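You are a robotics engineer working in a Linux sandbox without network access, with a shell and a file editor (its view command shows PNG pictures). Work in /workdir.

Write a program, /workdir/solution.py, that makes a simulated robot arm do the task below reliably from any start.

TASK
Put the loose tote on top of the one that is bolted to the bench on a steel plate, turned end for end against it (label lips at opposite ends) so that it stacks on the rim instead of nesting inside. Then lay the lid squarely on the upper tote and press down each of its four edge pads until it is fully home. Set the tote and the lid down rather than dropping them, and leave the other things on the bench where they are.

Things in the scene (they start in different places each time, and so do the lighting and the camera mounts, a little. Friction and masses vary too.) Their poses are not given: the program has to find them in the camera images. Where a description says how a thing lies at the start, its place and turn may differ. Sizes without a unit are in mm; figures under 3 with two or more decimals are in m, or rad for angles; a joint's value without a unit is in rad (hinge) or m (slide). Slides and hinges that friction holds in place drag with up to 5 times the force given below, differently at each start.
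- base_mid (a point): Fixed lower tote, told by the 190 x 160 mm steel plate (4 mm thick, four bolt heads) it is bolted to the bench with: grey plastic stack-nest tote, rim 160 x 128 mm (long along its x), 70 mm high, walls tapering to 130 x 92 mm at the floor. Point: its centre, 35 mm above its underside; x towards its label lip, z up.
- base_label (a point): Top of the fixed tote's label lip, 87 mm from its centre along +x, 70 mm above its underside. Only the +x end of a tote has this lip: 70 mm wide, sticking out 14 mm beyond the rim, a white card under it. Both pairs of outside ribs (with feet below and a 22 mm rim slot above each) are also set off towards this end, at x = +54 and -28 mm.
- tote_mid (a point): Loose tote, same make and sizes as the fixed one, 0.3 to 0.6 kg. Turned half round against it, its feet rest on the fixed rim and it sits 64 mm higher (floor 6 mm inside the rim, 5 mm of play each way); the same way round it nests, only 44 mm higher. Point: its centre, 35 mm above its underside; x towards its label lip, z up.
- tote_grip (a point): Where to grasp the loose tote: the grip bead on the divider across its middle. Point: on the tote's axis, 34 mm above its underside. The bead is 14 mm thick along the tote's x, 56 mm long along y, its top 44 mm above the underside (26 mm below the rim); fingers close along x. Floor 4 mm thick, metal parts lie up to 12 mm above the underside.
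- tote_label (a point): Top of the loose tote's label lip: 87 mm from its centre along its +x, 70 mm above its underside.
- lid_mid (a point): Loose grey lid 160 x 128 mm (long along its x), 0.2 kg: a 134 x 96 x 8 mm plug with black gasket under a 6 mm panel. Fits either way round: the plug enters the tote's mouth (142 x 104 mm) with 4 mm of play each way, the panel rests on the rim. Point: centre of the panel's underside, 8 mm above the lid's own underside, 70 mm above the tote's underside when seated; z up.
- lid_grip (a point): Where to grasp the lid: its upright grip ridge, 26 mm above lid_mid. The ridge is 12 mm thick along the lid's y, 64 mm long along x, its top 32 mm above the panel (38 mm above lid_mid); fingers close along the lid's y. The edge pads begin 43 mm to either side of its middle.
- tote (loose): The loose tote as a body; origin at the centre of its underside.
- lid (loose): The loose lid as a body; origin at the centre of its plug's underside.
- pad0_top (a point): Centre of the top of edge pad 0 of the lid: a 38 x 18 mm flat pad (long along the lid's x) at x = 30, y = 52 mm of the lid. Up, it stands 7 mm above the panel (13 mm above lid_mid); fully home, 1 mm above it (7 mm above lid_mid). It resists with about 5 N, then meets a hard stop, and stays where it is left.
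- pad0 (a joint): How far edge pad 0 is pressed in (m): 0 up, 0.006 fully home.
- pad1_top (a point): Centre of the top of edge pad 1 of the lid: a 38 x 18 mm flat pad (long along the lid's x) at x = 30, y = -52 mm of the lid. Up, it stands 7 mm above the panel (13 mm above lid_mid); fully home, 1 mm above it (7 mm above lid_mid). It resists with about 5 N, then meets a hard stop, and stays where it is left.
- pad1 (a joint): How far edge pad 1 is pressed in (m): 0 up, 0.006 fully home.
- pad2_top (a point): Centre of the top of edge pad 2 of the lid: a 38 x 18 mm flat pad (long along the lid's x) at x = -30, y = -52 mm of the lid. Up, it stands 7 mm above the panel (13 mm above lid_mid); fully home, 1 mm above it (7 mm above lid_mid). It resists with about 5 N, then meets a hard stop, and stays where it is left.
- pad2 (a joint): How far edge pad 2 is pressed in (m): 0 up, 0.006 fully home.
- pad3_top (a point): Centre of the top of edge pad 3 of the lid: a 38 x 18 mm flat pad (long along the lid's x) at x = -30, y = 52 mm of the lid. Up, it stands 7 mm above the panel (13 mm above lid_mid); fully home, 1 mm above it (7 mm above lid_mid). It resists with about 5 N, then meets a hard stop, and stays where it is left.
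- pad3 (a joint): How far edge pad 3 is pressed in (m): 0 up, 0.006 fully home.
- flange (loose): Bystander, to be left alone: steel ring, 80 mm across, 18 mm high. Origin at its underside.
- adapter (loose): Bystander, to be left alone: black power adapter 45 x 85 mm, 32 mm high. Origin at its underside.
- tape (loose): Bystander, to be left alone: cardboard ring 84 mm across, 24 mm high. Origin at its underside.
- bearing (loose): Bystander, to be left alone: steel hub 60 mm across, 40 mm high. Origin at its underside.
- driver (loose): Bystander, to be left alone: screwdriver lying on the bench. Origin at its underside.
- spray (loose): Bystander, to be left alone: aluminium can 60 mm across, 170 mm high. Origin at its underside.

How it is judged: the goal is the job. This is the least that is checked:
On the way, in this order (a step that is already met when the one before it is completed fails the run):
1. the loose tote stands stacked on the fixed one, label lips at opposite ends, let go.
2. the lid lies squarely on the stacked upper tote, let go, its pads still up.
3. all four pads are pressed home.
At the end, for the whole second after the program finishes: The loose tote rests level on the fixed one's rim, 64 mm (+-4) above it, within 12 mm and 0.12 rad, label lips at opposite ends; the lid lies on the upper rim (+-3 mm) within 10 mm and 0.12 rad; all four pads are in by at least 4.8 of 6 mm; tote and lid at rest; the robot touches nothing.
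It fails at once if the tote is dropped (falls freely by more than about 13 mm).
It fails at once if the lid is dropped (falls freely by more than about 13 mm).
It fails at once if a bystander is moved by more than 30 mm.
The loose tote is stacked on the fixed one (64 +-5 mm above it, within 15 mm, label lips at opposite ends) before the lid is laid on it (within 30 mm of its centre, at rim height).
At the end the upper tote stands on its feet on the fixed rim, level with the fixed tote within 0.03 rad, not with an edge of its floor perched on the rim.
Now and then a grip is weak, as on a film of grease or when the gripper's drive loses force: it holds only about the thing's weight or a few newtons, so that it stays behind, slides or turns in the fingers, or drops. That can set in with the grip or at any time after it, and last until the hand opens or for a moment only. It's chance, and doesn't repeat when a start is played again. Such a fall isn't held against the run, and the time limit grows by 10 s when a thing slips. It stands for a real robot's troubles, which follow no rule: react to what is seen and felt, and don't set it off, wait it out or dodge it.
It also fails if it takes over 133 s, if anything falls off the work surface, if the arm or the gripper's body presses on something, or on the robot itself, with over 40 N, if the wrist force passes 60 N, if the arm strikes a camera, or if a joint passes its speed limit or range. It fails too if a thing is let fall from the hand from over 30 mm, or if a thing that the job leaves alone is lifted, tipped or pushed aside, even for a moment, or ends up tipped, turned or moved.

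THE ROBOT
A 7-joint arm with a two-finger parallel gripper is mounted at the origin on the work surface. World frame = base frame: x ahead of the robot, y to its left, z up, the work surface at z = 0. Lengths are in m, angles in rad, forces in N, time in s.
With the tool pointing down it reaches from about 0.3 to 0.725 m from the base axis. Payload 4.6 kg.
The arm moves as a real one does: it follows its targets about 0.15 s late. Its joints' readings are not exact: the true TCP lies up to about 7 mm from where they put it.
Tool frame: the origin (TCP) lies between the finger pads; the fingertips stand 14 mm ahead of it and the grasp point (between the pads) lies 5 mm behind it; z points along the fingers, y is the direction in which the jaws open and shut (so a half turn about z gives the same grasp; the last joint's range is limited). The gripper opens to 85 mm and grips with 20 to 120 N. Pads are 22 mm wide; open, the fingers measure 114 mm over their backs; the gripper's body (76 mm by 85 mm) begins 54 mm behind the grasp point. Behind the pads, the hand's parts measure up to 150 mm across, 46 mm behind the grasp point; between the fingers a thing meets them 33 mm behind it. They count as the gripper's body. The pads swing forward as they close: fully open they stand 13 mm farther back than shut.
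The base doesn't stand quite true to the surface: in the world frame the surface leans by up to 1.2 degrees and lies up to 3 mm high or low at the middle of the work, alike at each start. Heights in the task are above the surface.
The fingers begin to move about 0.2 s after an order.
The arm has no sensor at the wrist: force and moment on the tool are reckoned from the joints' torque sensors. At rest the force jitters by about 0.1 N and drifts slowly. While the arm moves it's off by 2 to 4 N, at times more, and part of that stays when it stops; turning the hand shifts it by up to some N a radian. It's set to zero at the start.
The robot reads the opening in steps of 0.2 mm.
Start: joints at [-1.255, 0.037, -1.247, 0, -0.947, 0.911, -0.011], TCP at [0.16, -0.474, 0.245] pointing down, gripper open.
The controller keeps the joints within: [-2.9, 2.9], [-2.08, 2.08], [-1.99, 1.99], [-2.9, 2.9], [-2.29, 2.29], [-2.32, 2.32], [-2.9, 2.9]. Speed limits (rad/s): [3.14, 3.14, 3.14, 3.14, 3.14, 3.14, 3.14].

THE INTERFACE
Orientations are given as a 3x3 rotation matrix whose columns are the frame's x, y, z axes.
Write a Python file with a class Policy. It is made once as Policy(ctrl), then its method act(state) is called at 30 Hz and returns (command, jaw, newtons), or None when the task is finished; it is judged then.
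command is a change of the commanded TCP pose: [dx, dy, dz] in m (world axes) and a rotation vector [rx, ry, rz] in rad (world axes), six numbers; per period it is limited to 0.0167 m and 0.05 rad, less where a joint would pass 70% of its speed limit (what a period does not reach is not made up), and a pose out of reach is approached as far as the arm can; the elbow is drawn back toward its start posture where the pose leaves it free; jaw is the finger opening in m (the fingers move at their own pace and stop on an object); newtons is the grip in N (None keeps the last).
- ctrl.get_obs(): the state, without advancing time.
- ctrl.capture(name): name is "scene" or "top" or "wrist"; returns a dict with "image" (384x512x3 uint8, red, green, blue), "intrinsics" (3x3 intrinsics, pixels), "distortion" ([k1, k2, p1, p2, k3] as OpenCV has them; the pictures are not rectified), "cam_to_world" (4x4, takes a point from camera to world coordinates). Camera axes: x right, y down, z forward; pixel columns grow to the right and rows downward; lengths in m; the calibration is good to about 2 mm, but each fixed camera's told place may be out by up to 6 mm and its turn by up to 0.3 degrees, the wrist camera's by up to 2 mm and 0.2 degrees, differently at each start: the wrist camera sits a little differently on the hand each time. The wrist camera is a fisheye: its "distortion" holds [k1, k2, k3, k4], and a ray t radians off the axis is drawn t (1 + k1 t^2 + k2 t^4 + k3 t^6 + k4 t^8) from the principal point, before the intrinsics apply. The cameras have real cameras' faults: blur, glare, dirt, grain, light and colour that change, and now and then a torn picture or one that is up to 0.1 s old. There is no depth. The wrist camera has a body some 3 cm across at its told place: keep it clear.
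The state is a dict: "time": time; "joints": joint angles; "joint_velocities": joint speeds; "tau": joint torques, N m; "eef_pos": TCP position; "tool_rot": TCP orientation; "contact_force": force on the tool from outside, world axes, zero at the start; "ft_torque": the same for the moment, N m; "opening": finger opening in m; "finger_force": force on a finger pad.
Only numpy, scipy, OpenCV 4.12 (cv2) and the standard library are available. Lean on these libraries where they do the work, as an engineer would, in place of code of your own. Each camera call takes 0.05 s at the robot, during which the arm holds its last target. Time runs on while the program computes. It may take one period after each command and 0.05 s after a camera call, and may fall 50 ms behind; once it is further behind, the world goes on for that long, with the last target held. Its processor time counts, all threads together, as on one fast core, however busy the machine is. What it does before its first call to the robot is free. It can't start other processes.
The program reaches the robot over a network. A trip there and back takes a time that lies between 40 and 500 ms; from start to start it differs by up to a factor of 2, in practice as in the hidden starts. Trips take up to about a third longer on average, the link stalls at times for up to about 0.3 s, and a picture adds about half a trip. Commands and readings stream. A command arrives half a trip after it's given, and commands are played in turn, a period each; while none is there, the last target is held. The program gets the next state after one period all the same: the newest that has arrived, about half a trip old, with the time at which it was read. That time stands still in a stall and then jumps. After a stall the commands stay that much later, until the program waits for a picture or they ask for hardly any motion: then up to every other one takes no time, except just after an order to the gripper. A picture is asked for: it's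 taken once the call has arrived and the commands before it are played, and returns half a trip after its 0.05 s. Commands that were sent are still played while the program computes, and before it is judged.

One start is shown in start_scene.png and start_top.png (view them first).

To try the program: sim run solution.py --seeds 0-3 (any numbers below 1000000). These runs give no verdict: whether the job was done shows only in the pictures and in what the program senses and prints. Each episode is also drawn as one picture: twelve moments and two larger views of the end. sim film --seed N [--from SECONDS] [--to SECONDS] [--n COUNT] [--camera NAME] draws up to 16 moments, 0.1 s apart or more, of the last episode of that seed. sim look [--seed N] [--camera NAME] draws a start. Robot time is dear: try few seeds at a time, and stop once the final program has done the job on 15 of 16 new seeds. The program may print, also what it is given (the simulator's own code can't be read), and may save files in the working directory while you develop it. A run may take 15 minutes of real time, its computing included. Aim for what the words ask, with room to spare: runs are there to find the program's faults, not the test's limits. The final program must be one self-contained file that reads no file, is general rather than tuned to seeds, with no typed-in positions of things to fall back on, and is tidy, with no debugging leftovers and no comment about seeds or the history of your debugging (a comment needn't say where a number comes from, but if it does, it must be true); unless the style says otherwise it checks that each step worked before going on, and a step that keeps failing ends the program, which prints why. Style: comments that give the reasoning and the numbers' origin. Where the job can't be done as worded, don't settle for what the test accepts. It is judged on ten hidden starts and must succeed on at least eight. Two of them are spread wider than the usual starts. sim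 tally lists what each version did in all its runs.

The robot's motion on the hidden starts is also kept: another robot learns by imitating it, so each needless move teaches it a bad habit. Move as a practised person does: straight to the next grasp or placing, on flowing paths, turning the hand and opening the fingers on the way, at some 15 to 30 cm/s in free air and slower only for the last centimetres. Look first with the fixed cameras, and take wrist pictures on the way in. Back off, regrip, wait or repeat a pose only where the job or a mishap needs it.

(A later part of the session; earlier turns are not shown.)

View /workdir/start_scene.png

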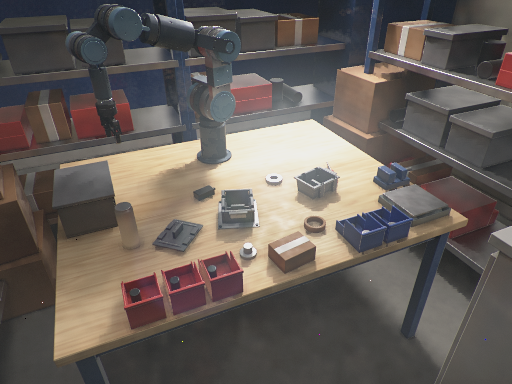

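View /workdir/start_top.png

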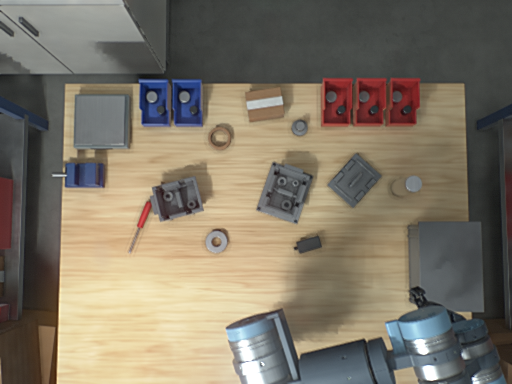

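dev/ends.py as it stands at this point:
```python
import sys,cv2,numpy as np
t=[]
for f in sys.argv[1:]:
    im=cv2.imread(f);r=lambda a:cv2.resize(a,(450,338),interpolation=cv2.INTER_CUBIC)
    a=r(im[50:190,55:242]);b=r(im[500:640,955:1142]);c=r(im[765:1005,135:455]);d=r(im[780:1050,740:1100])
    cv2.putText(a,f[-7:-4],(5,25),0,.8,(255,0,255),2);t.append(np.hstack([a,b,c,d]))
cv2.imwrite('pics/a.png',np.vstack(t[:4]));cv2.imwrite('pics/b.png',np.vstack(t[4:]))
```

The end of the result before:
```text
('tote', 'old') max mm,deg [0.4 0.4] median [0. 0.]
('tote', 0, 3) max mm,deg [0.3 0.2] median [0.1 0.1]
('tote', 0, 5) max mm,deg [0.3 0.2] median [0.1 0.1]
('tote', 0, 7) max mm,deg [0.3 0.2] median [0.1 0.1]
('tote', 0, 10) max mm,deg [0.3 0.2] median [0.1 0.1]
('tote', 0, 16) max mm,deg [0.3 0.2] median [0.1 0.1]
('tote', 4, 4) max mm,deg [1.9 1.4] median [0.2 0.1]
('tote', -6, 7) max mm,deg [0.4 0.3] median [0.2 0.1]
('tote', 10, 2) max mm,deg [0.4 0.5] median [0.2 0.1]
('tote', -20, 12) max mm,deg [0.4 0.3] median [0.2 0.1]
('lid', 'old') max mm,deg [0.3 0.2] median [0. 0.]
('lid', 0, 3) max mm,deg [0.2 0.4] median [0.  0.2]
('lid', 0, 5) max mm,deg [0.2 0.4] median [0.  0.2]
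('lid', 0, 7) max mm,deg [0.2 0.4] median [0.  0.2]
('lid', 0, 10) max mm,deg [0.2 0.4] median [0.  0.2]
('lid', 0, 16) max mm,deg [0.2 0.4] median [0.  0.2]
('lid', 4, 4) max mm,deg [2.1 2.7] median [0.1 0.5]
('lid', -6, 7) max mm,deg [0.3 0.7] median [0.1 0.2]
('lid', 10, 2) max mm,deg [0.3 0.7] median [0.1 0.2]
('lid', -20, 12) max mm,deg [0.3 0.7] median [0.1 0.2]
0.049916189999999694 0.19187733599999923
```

```bash
cd /workdir; rm -f slide.py; sim run solution.py --seeds 300-307 | grep -v drawn; python3 dev/ends.py $(ls pics/film_*_30[0-7].png)
```

View /workdir/pics/a.png

View /workdir/pics/b.png

```text
seed 300: ran (43.53 s, 0.57 s of it while the program computed)
  peaks (forces smoothed over 0.04 s; joint_speed as a share of its limit): {'wrist_N': 29.75, 'joint_speed': 0.37}
  printed:
    19.4 s: the lid has slipped out of the fingers
    42.1 s: done: tote stacked, lid on, four pads home
seed 301: ran (43.43 s, 0.52 s of it while the program computed)
  peaks (forces smoothed over 0.04 s; joint_speed as a share of its limit): {'wrist_N': 34.36, 'joint_speed': 0.47}
  printed:
    41.9 s: done: tote stacked, lid on, four pads home
seed 302: ran (44.04 s, 0.62 s of it while the program computed)
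  peaks (forces smoothed over 0.04 s; joint_speed as a share of its limit): {'wrist_N': 32.11, 'joint_speed': 0.42}
  printed:
    42.6 s: done: tote stacked, lid on, four pads home
seed 303: ran (45.03 s, 0.52 s of it while the program computed)
  peaks (forces smoothed over 0.04 s; joint_speed as a share of its limit): {'wrist_N': 31.57, 'joint_speed': 0.3}
  printed:
    43.6 s: done: tote stacked, lid on, four pads home
seed 304: ran (40.88 s, 0.39 s of it while the program computed)
  peaks (forces smoothed over 0.04 s; joint_speed as a share of its limit): {'wrist_N': 34.78, 'joint_speed': 0.37}
  printed:
    39.4 s: done: tote stacked, lid on, four pads home
seed 305: ran (43.39 s, 0.44 s of it while the program computed)
  peaks (forces smoothed over 0.04 s; joint_speed as a share of its limit): {'wrist_N': 35.51, 'joint_speed': 0.37}
  printed:
    41.9 s: done: tote stacked, lid on, four pads home
seed 306: ran (41.25 s, 0.5 s of it while the program computed)
  peaks (forces smoothed over 0.04 s; joint_speed as a share of its limit): {'wrist_N': 30.55, 'joint_speed': 0.35}
  printed:
    39.8 s: done: tote stacked, lid on, four pads home
seed 307: ran (43.34 s, 0.56 s of it while the program computed)
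  peaks (forces smoothed over 0.04 s; joint_speed as a share of its limit): {'wrist_N': 32.48, 'joint_speed': 0.48}
  printed:
    41.8 s: done: tote stacked, lid on, four pads home
8 run
```

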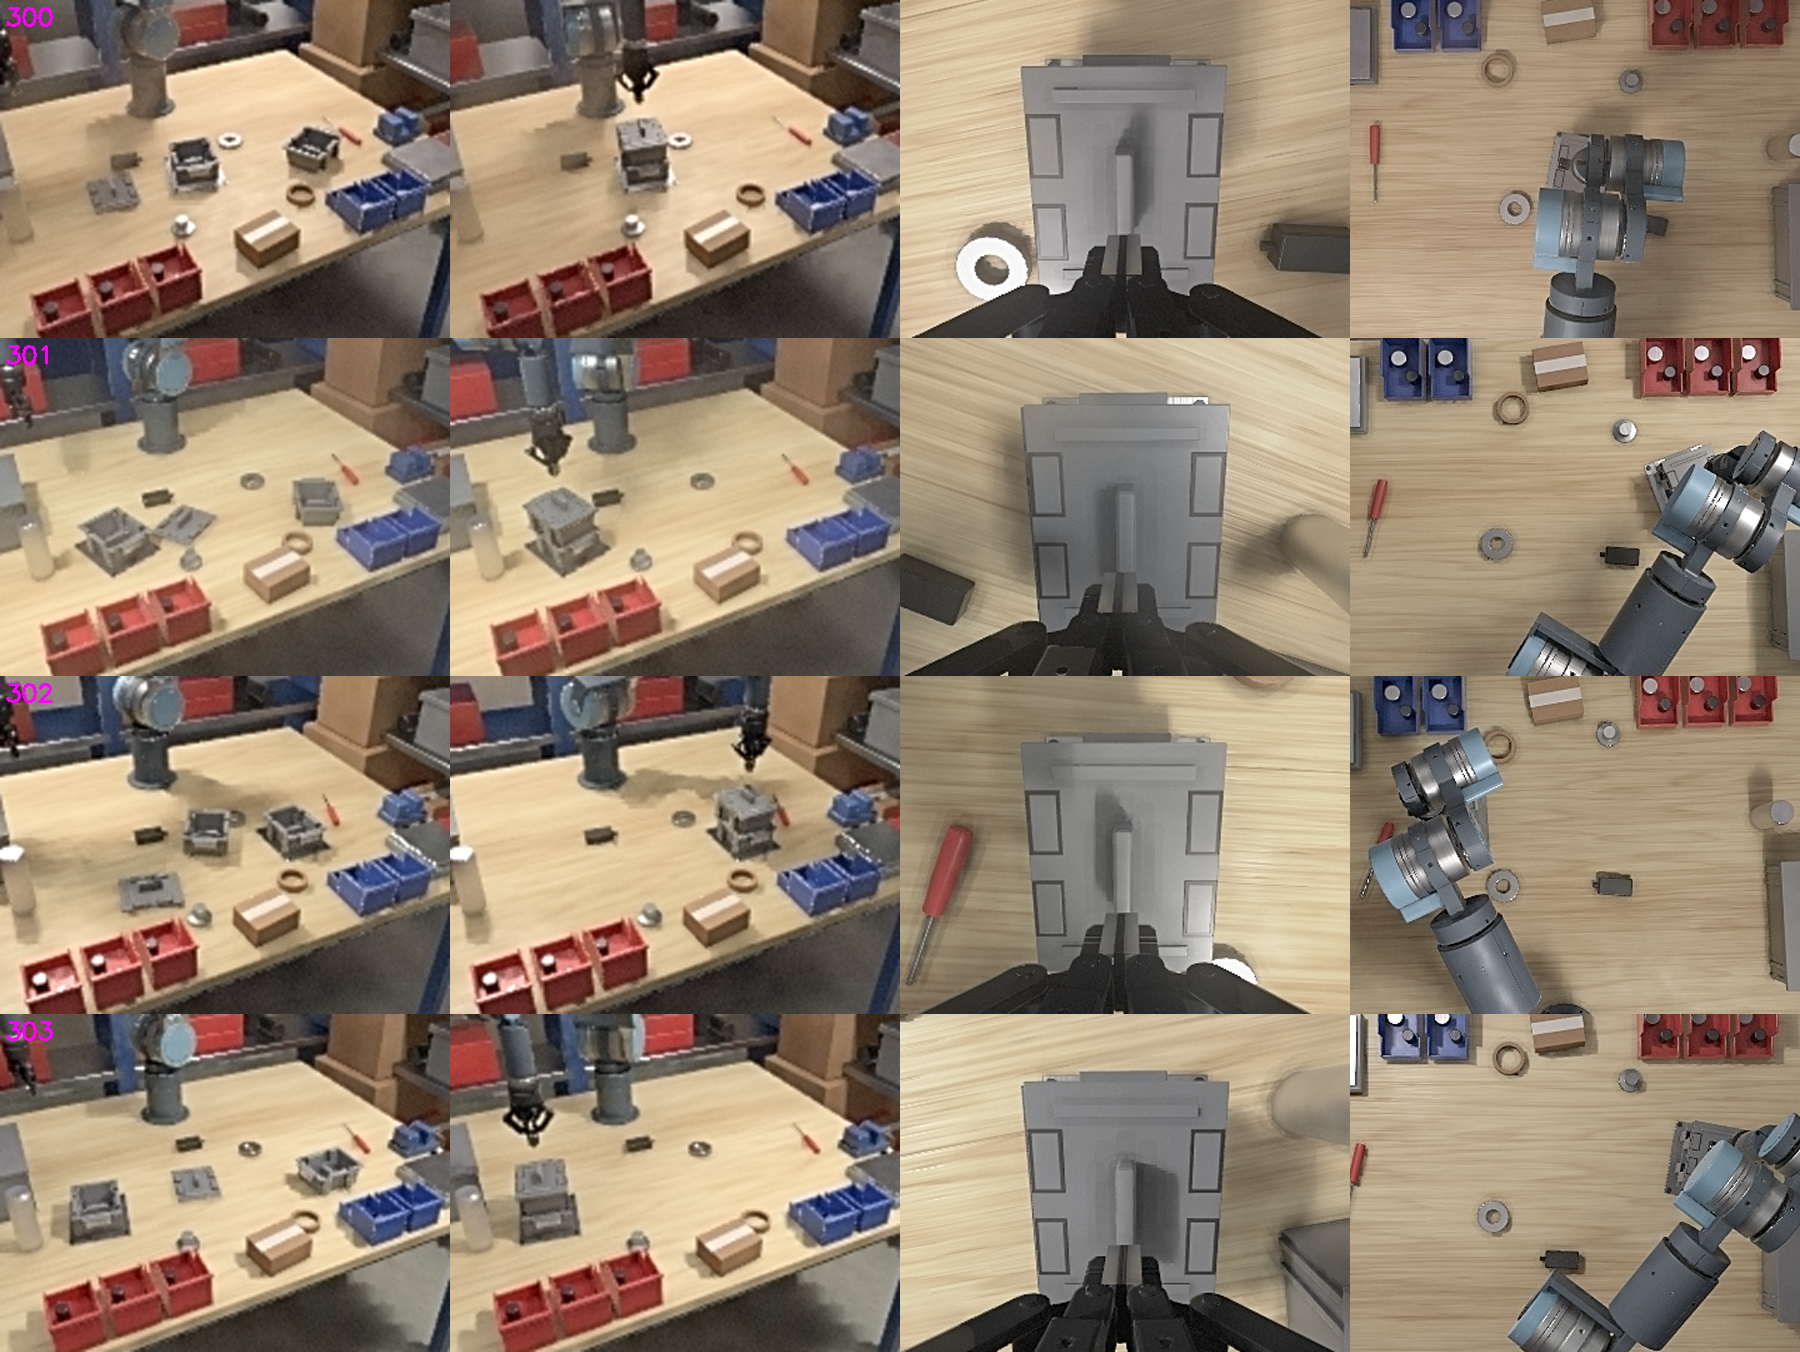

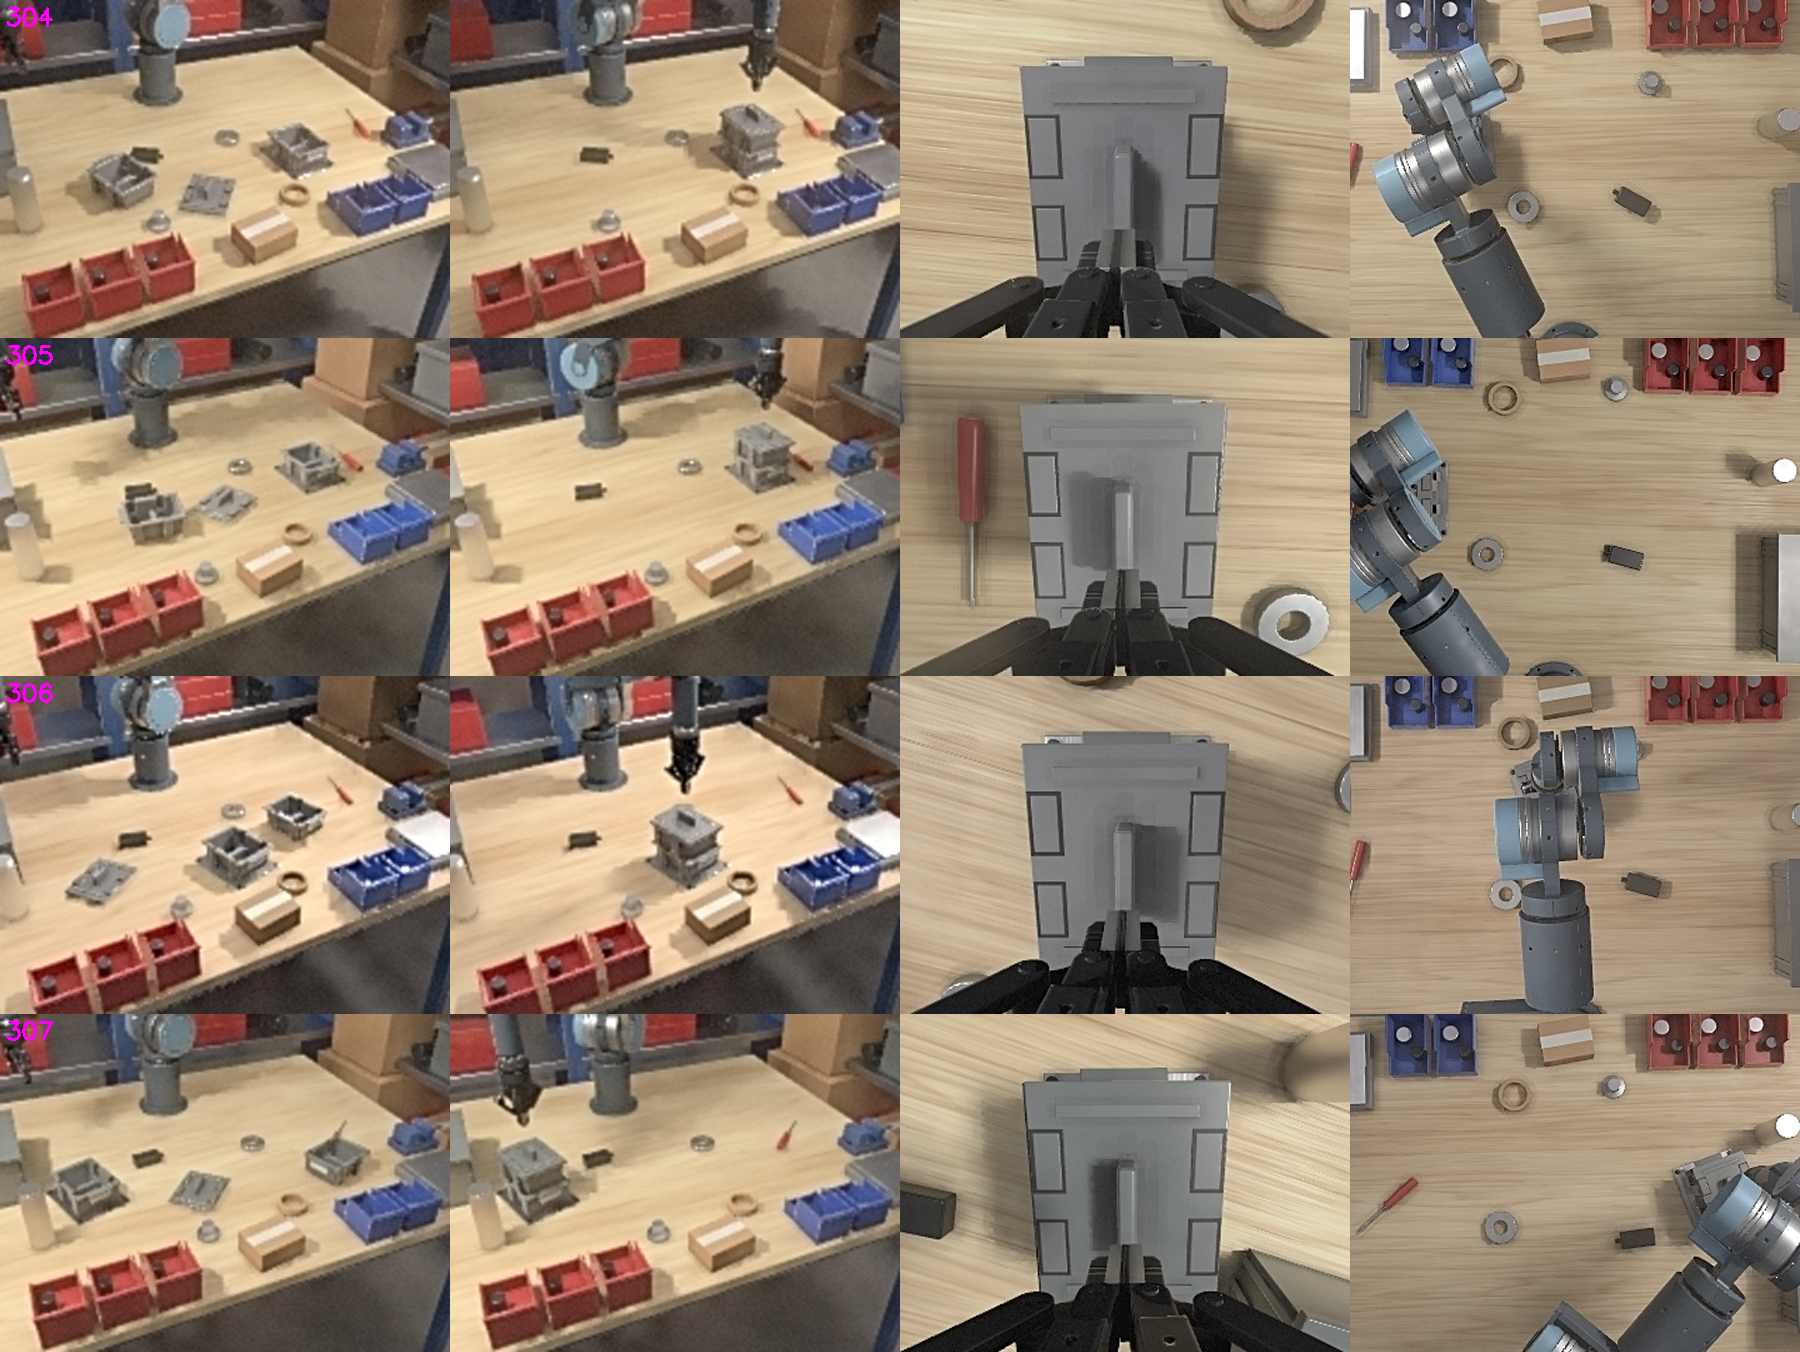

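```bash
cd /workdir; sim run solution.py --seeds 308-315 | grep -v drawn; python3 dev/ends.py $(ls pics/film_*_3{08,09,10,11,12,13,14,15}.png); rm -rf show.py data __pycache__; sim tally; grep -nE "seed|pickle|open\(|TODO|debug" solution.py; ls
```

View /workdir/pics/a.png

View /workdir/pics/b.png

```text
seed 308: ran (46.21 s, 0.54 s of it while the program computed)
  peaks (forces smoothed over 0.04 s; joint_speed as a share of its limit): {'wrist_N': 29.37, 'joint_speed': 0.45}
  printed:
    6.8 s: the tote has slipped out of the fingers
    26.0 s: the grip has changed
    44.8 s: done: tote stacked, lid on, four pads home
seed 309: ran (42.18 s, 0.48 s of it while the program computed)
  peaks (forces smoothed over 0.04 s; joint_speed as a share of its limit): {'wrist_N': 32.99, 'joint_speed': 0.54}
  printed:
    40.7 s: done: tote stacked, lid on, four pads home
seed 310: ran (41.42 s, 0.38 s of it while the program computed)
  peaks (forces smoothed over 0.04 s; joint_speed as a share of its limit): {'wrist_N': 42.9, 'joint_speed': 0.48}
  printed:
    39.9 s: done: tote stacked, lid on, four pads home
seed 311: ran (39.24 s, 0.48 s of it while the program computed)
  peaks (forces smoothed over 0.04 s; joint_speed as a share of its limit): {'wrist_N': 29.58, 'joint_speed': 0.32}
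  printed:
    37.8 s: done: tote stacked, lid on, four pads home
seed 312: ran (43.84 s, 0.47 s of it while the program computed)
  peaks (forces smoothed over 0.04 s; joint_speed as a share of its limit): {'wrist_N': 35.49, 'joint_speed': 0.36}
  printed:
    42.3 s: done: tote stacked, lid on, four pads home
seed 313: ran (41.44 s, 0.5 s of it while the program computed)
  peaks (forces smoothed over 0.04 s; joint_speed as a share of its limit): {'wrist_N': 30.84, 'joint_speed': 0.32}
  printed:
    40.0 s: done: tote stacked, lid on, four pads home
seed 314: ran (42.9 s, 0.42 s of it while the program computed)
  peaks (forces smoothed over 0.04 s; joint_speed as a share of its limit): {'wrist_N': 31.09, 'joint_speed': 0.5}
  printed:
    41.4 s: done: tote stacked, lid on, four pads home
seed 315: ran (39.84 s, 0.42 s of it while the program computed)
  peaks (forces smoothed over 0.04 s; joint_speed as a share of its limit): {'wrist_N': 31.54, 'joint_speed': 0.29}
  printed:
    38.4 s: done: tote stacked, lid on, four pads home
8 run
version 1, grab.py: 8 runs, on seeds 0-7; peak wrist force 0 N, highest fall 0 mm, largest shift of a thing to be left alone 0 mm
version 2, survey.py: 2 runs, on seeds 0-1; peak wrist force 38 N, highest fall 0 mm, largest shift of a thing to be left alone 0 mm
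version 3, dev.py: 2 runs, on seeds 0-1; peak wrist force 39 N, highest fall 0 mm, largest shift of a thing to be left alone 0 mm
version 4, dev.py: 6 runs, on seeds 2-7; peak wrist force 37 N, highest fall 0 mm, largest shift of a thing to be left alone 0 mm
version 5, drop1.py: 1 runs, on seeds 106; peak wrist force 40 N, highest fall 25 mm, largest shift of a thing to be left alone 0 mm
version 6, drop2.py: 1 runs, on seeds 109; peak wrist force 14 N, highest fall 40 mm, largest shift of a thing to be left alone 0 mm
version 7, dev.py: 3 runs, on seeds 101,116,122; peak wrist force 32 N, highest fall 0 mm, largest shift of a thing to be left alone 0 mm
version 8, solution.py: 16 runs, on seeds 200-215; peak wrist force 38 N, highest fall 0 mm, largest shift of a thing to be left alone 0 mm
version 9, solution.py: 4 runs, on seeds 216-219; peak wrist force 59 N, highest fall 0 mm, largest shift of a thing to be left alone 0 mm
version 10, slide.py: 3 runs, on seeds 219-221; peak wrist force 61 N, highest fall 0 mm, largest shift of a thing to be left alone 0 mm
version 11, slide.py: 2 runs, on seeds 220-221; peak wrist force 43 N, highest fall 0 mm, largest shift of a thing to be left alone 0 mm
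version 12, solution.py as it stands: 16 runs, on seeds 300-315; peak wrist force 43 N, highest fall 0 mm, largest shift of a thing to be left alone 0 mm
dev
pics
solution.py
start_scene.png
start_top.png
```

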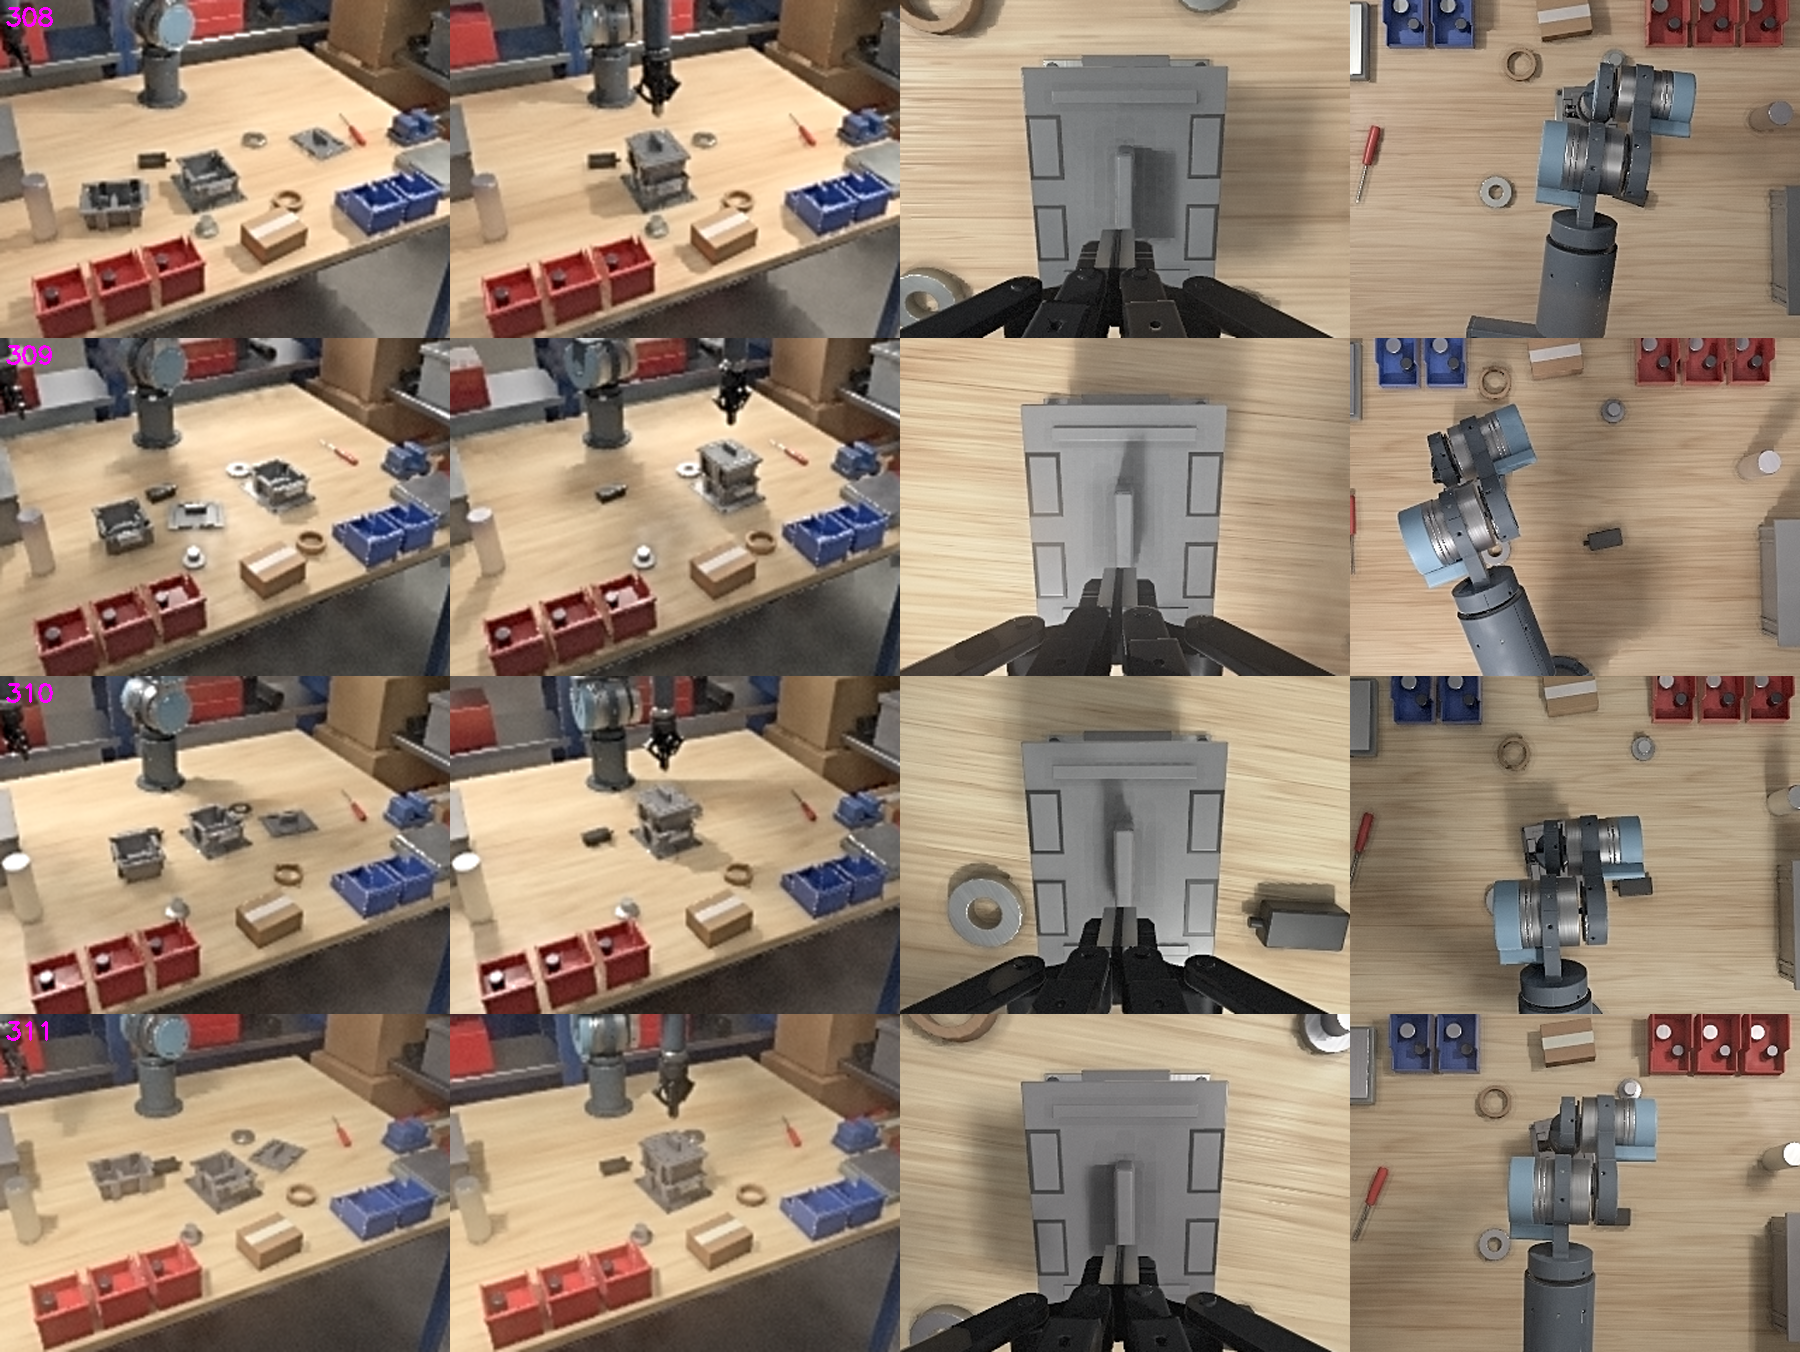

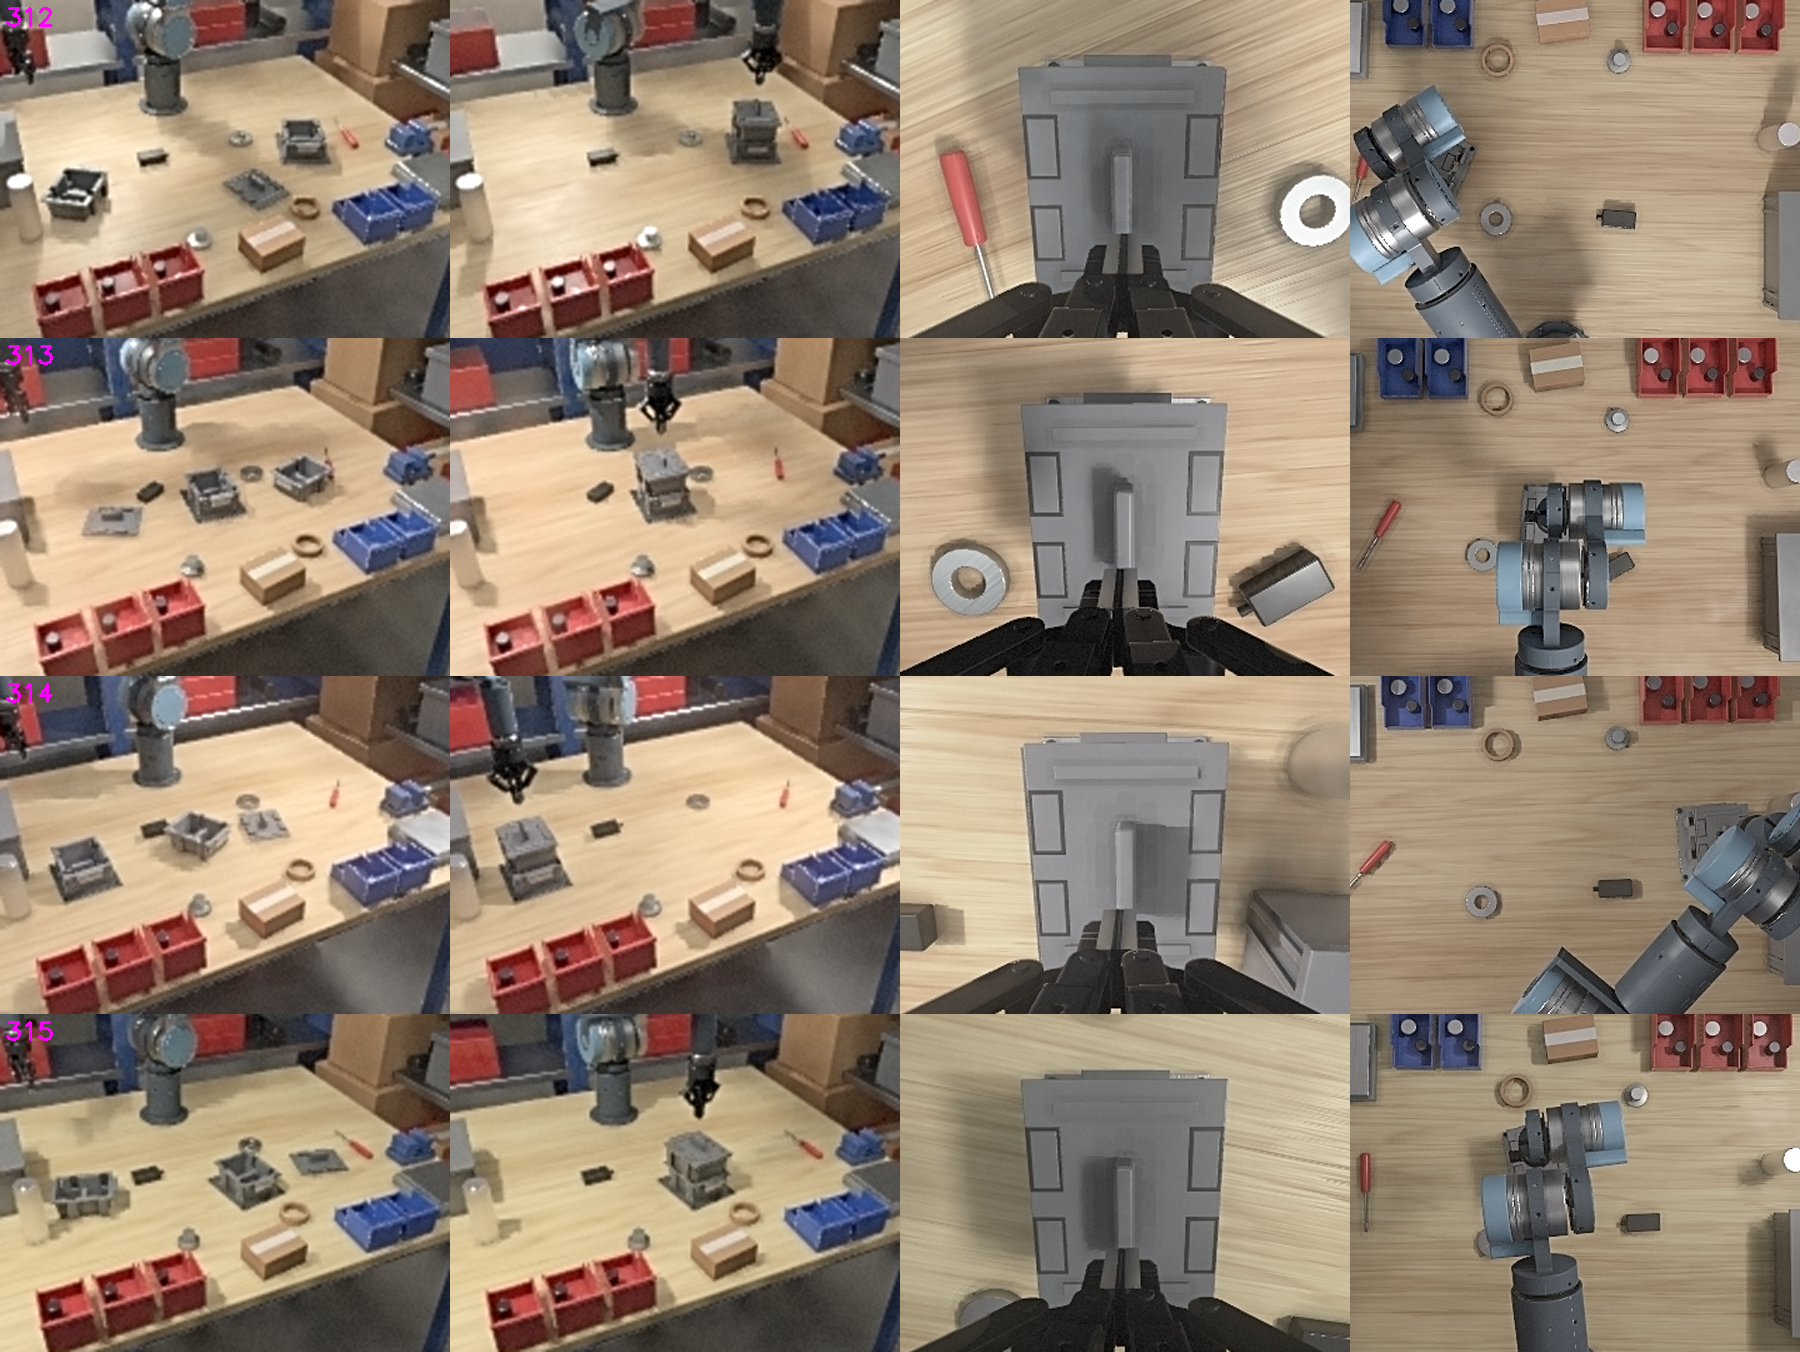

